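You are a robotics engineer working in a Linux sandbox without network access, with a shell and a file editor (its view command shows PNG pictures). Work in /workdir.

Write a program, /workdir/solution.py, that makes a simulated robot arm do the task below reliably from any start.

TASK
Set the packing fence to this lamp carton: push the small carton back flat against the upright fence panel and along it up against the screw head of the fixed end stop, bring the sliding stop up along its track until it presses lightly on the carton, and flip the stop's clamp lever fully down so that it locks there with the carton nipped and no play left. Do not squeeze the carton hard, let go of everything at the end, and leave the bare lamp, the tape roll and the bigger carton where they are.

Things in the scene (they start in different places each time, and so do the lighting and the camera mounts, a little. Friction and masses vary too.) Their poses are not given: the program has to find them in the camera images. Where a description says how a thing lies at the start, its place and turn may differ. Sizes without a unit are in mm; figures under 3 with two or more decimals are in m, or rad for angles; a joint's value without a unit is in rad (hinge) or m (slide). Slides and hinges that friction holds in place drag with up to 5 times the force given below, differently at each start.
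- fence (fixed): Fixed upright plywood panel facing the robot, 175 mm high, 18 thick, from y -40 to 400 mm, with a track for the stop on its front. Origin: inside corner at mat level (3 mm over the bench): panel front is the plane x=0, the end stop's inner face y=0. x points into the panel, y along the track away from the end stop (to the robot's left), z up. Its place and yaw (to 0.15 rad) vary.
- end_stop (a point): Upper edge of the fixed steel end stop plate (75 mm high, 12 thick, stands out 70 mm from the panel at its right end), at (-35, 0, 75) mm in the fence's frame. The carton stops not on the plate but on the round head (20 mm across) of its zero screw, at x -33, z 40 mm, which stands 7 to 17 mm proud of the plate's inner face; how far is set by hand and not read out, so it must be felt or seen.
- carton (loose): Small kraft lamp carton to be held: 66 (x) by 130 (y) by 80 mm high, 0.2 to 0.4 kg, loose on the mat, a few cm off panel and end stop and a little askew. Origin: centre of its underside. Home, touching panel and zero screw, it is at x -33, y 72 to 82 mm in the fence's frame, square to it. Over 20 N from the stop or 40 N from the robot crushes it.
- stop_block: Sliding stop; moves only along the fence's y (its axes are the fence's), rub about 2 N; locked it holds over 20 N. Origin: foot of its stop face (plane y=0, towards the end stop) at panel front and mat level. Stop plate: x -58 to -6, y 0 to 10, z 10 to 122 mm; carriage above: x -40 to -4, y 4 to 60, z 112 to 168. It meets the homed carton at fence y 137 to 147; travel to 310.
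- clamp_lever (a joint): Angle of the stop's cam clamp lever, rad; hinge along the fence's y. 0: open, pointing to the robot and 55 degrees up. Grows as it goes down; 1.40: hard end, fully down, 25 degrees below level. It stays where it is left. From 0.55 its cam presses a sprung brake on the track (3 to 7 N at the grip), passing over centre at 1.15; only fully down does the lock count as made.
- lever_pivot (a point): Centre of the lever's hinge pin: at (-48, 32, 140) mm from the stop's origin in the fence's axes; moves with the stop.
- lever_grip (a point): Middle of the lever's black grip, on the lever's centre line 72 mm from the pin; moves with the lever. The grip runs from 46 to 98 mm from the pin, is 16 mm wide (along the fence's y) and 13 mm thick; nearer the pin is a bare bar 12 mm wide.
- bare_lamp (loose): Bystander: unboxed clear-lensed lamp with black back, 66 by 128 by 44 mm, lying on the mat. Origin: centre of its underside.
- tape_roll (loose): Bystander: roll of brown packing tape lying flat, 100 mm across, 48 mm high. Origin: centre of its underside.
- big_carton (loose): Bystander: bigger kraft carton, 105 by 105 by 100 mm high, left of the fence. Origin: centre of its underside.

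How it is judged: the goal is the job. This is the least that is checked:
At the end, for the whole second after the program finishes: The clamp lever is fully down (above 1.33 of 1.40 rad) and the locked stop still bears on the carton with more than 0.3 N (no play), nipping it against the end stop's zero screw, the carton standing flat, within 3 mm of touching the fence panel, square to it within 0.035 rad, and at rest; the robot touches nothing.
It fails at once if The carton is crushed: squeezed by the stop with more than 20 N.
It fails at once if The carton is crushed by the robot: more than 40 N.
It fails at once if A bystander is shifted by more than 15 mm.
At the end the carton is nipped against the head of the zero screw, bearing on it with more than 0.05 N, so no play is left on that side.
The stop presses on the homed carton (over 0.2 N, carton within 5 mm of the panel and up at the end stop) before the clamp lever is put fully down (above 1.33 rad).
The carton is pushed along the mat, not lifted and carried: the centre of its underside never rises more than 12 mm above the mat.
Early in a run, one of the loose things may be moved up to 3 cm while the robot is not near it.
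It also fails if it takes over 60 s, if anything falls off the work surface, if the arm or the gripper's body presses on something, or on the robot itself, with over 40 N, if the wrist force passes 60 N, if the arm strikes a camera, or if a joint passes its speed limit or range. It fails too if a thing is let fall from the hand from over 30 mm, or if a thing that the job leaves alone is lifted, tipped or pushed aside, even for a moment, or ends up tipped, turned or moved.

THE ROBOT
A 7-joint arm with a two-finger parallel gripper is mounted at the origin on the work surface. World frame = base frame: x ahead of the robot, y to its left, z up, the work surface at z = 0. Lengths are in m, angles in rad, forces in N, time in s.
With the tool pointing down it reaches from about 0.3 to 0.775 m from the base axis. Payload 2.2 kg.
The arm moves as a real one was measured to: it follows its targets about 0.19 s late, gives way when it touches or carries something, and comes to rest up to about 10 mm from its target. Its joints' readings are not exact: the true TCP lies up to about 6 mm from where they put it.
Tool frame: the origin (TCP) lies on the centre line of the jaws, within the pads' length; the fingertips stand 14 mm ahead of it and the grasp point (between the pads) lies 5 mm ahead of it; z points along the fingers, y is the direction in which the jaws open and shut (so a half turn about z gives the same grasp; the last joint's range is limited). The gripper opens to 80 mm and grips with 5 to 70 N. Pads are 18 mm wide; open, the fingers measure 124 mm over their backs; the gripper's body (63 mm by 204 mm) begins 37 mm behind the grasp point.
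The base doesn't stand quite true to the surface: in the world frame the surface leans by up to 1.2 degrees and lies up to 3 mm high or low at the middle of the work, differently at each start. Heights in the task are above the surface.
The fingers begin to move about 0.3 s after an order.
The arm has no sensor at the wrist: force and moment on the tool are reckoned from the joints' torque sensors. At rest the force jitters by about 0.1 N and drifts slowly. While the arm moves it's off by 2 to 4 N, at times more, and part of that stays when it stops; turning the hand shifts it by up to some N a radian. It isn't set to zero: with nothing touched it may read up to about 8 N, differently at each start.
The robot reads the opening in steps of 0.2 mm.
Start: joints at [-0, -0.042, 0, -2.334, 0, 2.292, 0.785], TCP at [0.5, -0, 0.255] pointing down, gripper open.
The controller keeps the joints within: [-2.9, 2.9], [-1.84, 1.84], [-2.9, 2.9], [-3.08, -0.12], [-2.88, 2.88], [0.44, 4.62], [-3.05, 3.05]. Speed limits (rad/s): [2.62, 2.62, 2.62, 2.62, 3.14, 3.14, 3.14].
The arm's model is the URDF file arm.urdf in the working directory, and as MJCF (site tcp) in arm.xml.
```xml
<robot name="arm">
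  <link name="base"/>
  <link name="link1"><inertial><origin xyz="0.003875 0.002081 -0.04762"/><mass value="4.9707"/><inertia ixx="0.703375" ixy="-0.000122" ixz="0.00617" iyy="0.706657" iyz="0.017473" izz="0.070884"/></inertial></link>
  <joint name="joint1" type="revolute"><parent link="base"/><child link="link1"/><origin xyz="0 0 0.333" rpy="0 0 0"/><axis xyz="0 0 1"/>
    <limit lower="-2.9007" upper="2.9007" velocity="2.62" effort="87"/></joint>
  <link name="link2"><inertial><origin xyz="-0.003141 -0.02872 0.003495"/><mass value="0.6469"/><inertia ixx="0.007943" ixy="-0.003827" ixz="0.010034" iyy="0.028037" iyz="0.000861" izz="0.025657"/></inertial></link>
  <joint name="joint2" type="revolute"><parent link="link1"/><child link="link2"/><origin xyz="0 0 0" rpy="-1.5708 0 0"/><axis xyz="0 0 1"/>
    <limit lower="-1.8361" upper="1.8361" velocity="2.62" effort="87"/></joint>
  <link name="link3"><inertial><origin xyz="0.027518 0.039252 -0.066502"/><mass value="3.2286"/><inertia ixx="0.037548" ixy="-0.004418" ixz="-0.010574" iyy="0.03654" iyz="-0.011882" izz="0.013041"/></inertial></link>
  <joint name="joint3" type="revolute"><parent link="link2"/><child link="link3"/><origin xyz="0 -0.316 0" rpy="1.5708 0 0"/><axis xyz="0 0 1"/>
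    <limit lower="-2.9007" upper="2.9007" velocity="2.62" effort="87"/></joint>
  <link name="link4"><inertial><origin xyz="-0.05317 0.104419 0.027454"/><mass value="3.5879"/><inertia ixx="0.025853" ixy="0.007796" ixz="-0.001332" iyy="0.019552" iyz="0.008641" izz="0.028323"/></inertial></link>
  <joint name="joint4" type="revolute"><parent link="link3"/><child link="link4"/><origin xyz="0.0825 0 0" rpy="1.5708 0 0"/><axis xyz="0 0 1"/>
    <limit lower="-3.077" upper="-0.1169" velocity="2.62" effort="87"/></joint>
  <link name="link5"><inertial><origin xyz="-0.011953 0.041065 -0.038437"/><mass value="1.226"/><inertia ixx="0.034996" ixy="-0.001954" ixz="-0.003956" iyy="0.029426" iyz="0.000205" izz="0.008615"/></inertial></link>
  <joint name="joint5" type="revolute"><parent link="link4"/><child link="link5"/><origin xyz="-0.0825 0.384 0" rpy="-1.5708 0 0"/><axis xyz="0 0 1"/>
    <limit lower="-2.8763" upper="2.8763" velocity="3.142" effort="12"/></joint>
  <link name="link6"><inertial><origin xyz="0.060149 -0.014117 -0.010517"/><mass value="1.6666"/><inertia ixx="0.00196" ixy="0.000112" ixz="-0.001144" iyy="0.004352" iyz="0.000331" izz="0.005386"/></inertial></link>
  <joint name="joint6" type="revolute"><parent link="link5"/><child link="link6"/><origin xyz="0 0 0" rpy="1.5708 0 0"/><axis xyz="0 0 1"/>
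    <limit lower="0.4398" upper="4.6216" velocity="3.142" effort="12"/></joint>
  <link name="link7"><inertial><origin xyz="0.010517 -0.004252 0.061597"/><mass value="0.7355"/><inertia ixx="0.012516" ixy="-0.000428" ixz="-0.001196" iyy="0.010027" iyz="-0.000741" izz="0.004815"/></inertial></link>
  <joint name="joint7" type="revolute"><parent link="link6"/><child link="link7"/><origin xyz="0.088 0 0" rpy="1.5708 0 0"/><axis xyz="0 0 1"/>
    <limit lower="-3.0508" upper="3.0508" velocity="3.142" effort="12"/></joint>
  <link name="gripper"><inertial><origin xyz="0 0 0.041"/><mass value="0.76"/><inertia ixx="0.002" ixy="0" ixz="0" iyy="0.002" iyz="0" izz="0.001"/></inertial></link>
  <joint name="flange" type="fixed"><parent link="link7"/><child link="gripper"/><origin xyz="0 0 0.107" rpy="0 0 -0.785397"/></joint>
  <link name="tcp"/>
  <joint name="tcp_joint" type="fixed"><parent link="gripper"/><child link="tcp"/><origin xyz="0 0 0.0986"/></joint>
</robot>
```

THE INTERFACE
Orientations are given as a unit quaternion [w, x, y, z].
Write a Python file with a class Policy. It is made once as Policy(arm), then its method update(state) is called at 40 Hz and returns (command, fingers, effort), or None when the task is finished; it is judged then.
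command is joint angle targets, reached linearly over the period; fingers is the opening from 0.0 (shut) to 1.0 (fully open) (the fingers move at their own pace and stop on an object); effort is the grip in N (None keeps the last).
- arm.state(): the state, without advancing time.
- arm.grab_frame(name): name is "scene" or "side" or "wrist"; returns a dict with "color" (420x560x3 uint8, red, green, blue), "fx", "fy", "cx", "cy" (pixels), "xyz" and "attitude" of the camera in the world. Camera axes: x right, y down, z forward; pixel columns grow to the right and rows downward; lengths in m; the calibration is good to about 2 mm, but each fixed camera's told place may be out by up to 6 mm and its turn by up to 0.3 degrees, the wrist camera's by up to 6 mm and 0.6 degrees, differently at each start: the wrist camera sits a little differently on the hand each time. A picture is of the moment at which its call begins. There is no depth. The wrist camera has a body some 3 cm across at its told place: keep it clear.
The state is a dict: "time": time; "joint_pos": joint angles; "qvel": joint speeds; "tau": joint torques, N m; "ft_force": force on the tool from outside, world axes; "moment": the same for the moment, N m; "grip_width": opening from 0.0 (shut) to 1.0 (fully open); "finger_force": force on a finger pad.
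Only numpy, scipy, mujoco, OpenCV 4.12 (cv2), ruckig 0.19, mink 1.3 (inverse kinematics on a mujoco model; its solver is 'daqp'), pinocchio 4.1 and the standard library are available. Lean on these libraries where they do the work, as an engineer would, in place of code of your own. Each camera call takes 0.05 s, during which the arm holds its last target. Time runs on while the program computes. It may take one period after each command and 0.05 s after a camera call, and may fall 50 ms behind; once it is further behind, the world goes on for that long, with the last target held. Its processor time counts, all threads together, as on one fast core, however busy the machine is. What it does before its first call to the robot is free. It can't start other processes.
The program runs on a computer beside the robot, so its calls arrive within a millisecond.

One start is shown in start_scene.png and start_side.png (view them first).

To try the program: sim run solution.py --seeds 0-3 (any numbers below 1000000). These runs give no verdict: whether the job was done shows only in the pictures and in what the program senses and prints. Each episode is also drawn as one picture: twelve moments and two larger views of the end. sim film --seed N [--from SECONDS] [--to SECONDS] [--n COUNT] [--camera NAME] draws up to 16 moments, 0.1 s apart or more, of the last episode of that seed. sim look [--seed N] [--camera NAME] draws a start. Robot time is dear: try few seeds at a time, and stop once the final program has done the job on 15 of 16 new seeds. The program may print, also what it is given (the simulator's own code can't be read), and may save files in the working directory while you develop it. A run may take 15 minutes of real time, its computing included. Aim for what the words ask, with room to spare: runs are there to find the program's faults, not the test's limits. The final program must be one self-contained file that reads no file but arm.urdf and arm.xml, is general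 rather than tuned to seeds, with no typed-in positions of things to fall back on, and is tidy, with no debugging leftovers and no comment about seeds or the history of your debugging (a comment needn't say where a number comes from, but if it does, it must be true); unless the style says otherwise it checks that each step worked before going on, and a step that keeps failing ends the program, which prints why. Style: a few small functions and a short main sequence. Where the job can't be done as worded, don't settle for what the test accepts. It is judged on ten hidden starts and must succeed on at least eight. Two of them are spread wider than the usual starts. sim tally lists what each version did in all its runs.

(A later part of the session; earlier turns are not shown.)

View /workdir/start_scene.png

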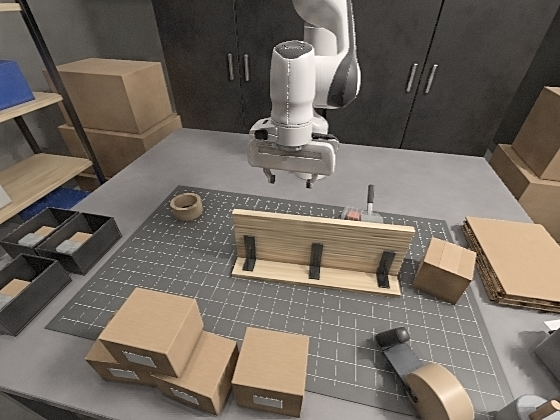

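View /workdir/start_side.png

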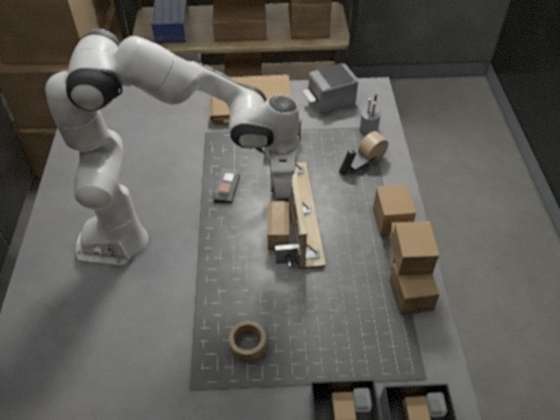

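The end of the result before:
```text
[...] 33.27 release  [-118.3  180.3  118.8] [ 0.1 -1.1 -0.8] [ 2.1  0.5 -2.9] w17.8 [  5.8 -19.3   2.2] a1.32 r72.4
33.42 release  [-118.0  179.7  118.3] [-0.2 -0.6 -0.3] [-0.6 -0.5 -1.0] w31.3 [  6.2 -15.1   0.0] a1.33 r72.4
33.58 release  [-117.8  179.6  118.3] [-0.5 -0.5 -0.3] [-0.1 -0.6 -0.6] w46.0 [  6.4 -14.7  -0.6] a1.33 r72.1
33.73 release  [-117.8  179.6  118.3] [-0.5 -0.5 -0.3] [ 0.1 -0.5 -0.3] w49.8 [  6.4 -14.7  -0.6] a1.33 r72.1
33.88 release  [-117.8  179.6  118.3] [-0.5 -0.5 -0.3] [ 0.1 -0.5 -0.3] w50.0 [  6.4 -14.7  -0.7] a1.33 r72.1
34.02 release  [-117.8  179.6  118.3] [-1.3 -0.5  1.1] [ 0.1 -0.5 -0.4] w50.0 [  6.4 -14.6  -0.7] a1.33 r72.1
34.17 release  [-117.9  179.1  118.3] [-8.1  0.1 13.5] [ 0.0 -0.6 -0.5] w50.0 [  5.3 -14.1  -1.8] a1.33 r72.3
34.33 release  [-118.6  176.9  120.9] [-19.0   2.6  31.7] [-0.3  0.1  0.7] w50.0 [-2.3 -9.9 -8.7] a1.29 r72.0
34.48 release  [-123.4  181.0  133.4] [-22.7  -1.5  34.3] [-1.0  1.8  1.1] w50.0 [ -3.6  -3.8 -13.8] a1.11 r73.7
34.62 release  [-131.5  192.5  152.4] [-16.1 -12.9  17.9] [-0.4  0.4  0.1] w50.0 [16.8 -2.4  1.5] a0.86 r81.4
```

View /workdir/pics/film_11_0.png

```bash
cd /workdir; python3 - <<'EOF'
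import pickle,glob,cv2,numpy as np
log,fr=pickle.load(open(sorted(glob.glob('data/run_*'))[-1],'rb'))
I=[f['color'][...,::-1] for f in fr]
cv2.imwrite('m1.png',np.vstack([np.hstack(I[i:i+3]) for i in(0,3)]))
np.set_printoptions(precision=2,suppress=True)
for l in log[::40]+log[-90:-50:3]: print(round(l['t'],1),l['q'])
EOF
```

View /workdir/m1.png

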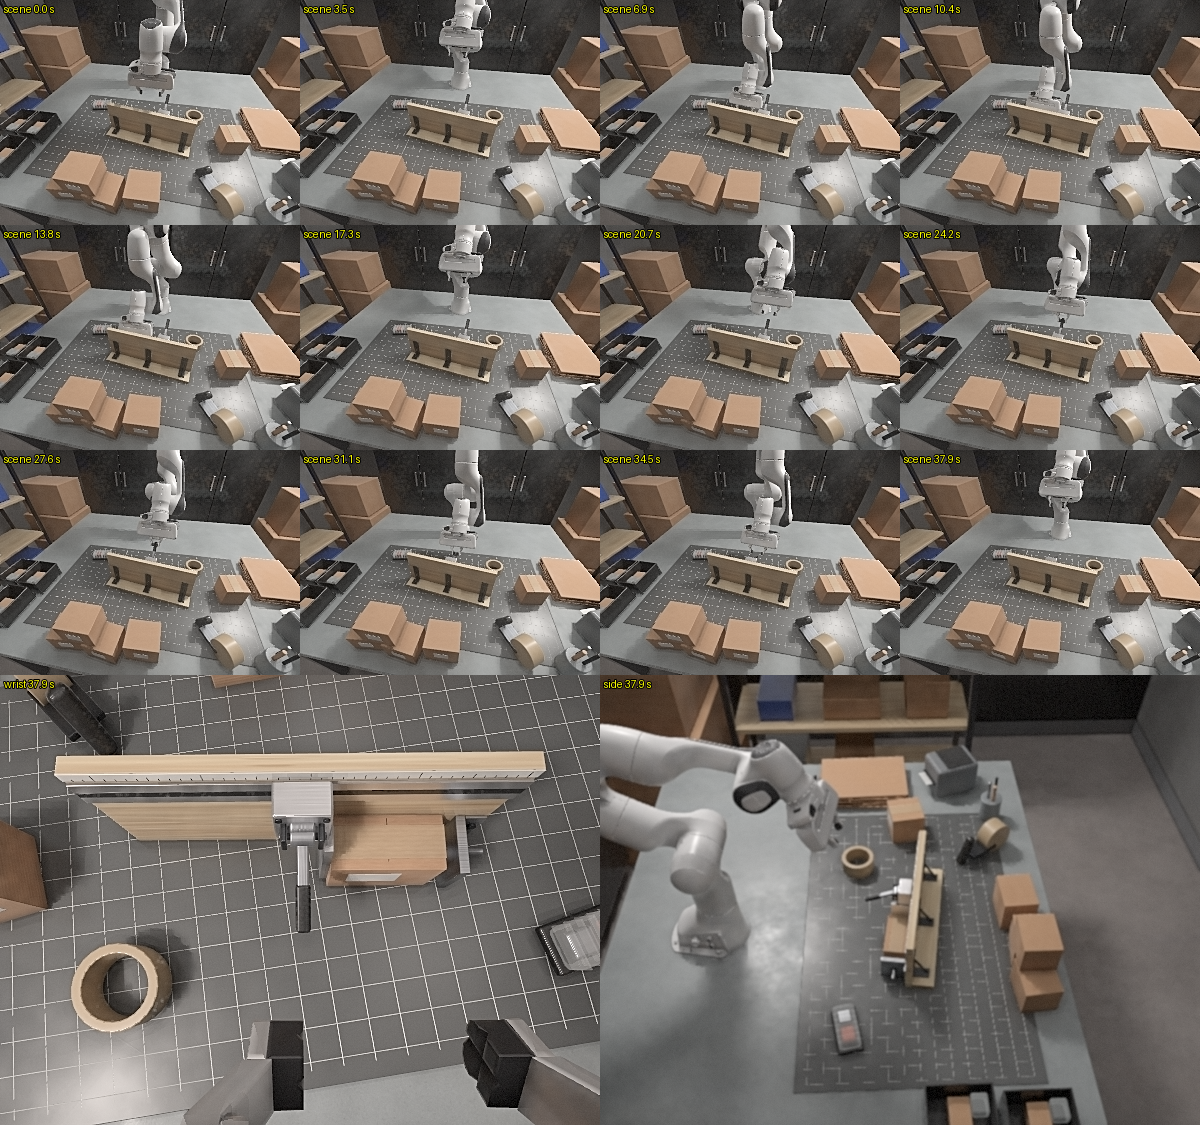

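```text
0.0 [-0.   -0.04  0.   -2.33 -0.    2.29  0.79]
1.0 [-0.   -0.65  0.   -2.66  0.    2.4   0.79]
2.4 [-0.   -1.03  0.   -2.84 -0.    2.4   0.79]
3.4 [-0.02 -1.02  0.08 -2.94 -0.    2.44  0.93]
4.6 [-0.08 -0.71  0.03 -3.07 -0.12  2.93  0.95]
5.6 [-0.07 -0.09 -0.04 -3.03 -0.01  3.46  0.81]
6.7 [-0.07  0.38 -0.04 -2.87 -0.01  3.77  0.81]
7.7 [-0.09  0.43 -0.03 -2.85 -0.02  3.81  0.81]
8.7 [-0.1   0.46 -0.02 -2.79 -0.02  3.81  0.81]
9.7 [-0.11  0.47 -0.02 -2.72 -0.02  3.74  0.81]
10.7 [-0.13  0.47 -0.   -2.72 -0.06  3.74  0.82]
11.7 [-0.21  0.48  0.01 -2.71 -0.13  3.73  0.82]
12.7 [-0.27  0.48  0.02 -2.71 -0.2   3.71  0.82]
13.7 [-0.35  0.47  0.03 -2.7  -0.26  3.68  0.82]
14.7 [-0.29  0.47 -0.   -2.7  -0.2   3.67  0.82]
15.7 [-0.27  0.38 -0.04 -2.86 -0.2   3.77  0.8 ]
16.7 [-0.07 -0.86  0.09 -2.96  0.03  2.6   0.89]
17.8 [-0.04 -1.01  0.09 -2.95  0.02  2.48  0.92]
18.8 [-0.2  -0.4   0.43 -2.86 -0.08  2.98  1.21]
19.8 [-0.23 -0.39  0.47 -2.85 -0.08  3.    1.23]
20.9 [-0.38 -0.33  0.61 -2.84 -0.12  3.07  1.26]
21.9 [-0.68 -0.24  0.89 -2.8  -0.12  3.15  1.27]
22.9 [-0.69 -0.23  0.9  -2.8  -0.11  3.16  1.27]
23.9 [-0.63 -0.22  0.81 -2.81 -0.09  3.16  1.21]
24.9 [-0.48 -0.21  0.59 -2.84 -0.04  3.18  1.08]
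25.9 [-0.42 -0.2   0.5  -2.85 -0.03  3.18  1.03]
26.9 [-0.34 -0.2   0.41 -2.85 -0.02  3.19  1.  ]
27.9 [-0.26 -0.19  0.32 -2.85 -0.    3.2   0.97]
28.9 [-0.22 -0.17  0.33 -2.89  0.2   3.3   0.81]
29.9 [ 0.03 -0.07  0.12 -2.93  0.29  3.43  0.73]
30.9 [ 0.08  0.05  0.04 -2.93  0.19  3.55  0.8 ]
31.9 [ 0.08  0.16  0.03 -2.9   0.14  3.63  0.84]
32.9 [ 0.15  0.16  0.01 -2.89  0.27  3.62  0.78]
33.9 [ 0.19  0.16 -0.   -2.88  0.34  3.59  0.74]
34.9 [-0.28 -0.13  0.53 -2.96  0.45  3.4   0.69]
35.9 [-0.04 -0.97  0.1  -2.95  0.02  2.51  0.94]
34.2 [ 0.19  0.16 -0.   -2.88  0.35  3.59  0.73]
34.3 [ 0.19  0.15 -0.   -2.88  0.38  3.58  0.71]
34.4 [ 0.19  0.13  0.02 -2.88  0.43  3.56  0.68]
34.5 [ 0.18  0.1   0.06 -2.88  0.51  3.54  0.62]
34.5 [ 0.13  0.06  0.14 -2.89  0.59  3.51  0.57]
34.6 [ 0.04  0.01  0.25 -2.9   0.63  3.47  0.55]
34.7 [-0.06 -0.04  0.36 -2.92  0.62  3.44  0.56]
34.8 [-0.17 -0.08  0.45 -2.93  0.55  3.42  0.62]
34.8 [-0.25 -0.11  0.51 -2.95  0.48  3.4   0.67]
34.9 [-0.29 -0.13  0.53 -2.96  0.44  3.39  0.7 ]
35.0 [-0.31 -0.15  0.54 -2.97  0.39  3.38  0.73]
35.0 [-0.32 -0.17  0.52 -2.98  0.32  3.36  0.78]
35.1 [-0.3  -0.2   0.47 -2.99  0.23  3.32  0.84]
35.2 [-0.26 -0.25  0.4  -2.99  0.16  3.27  0.89]
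```

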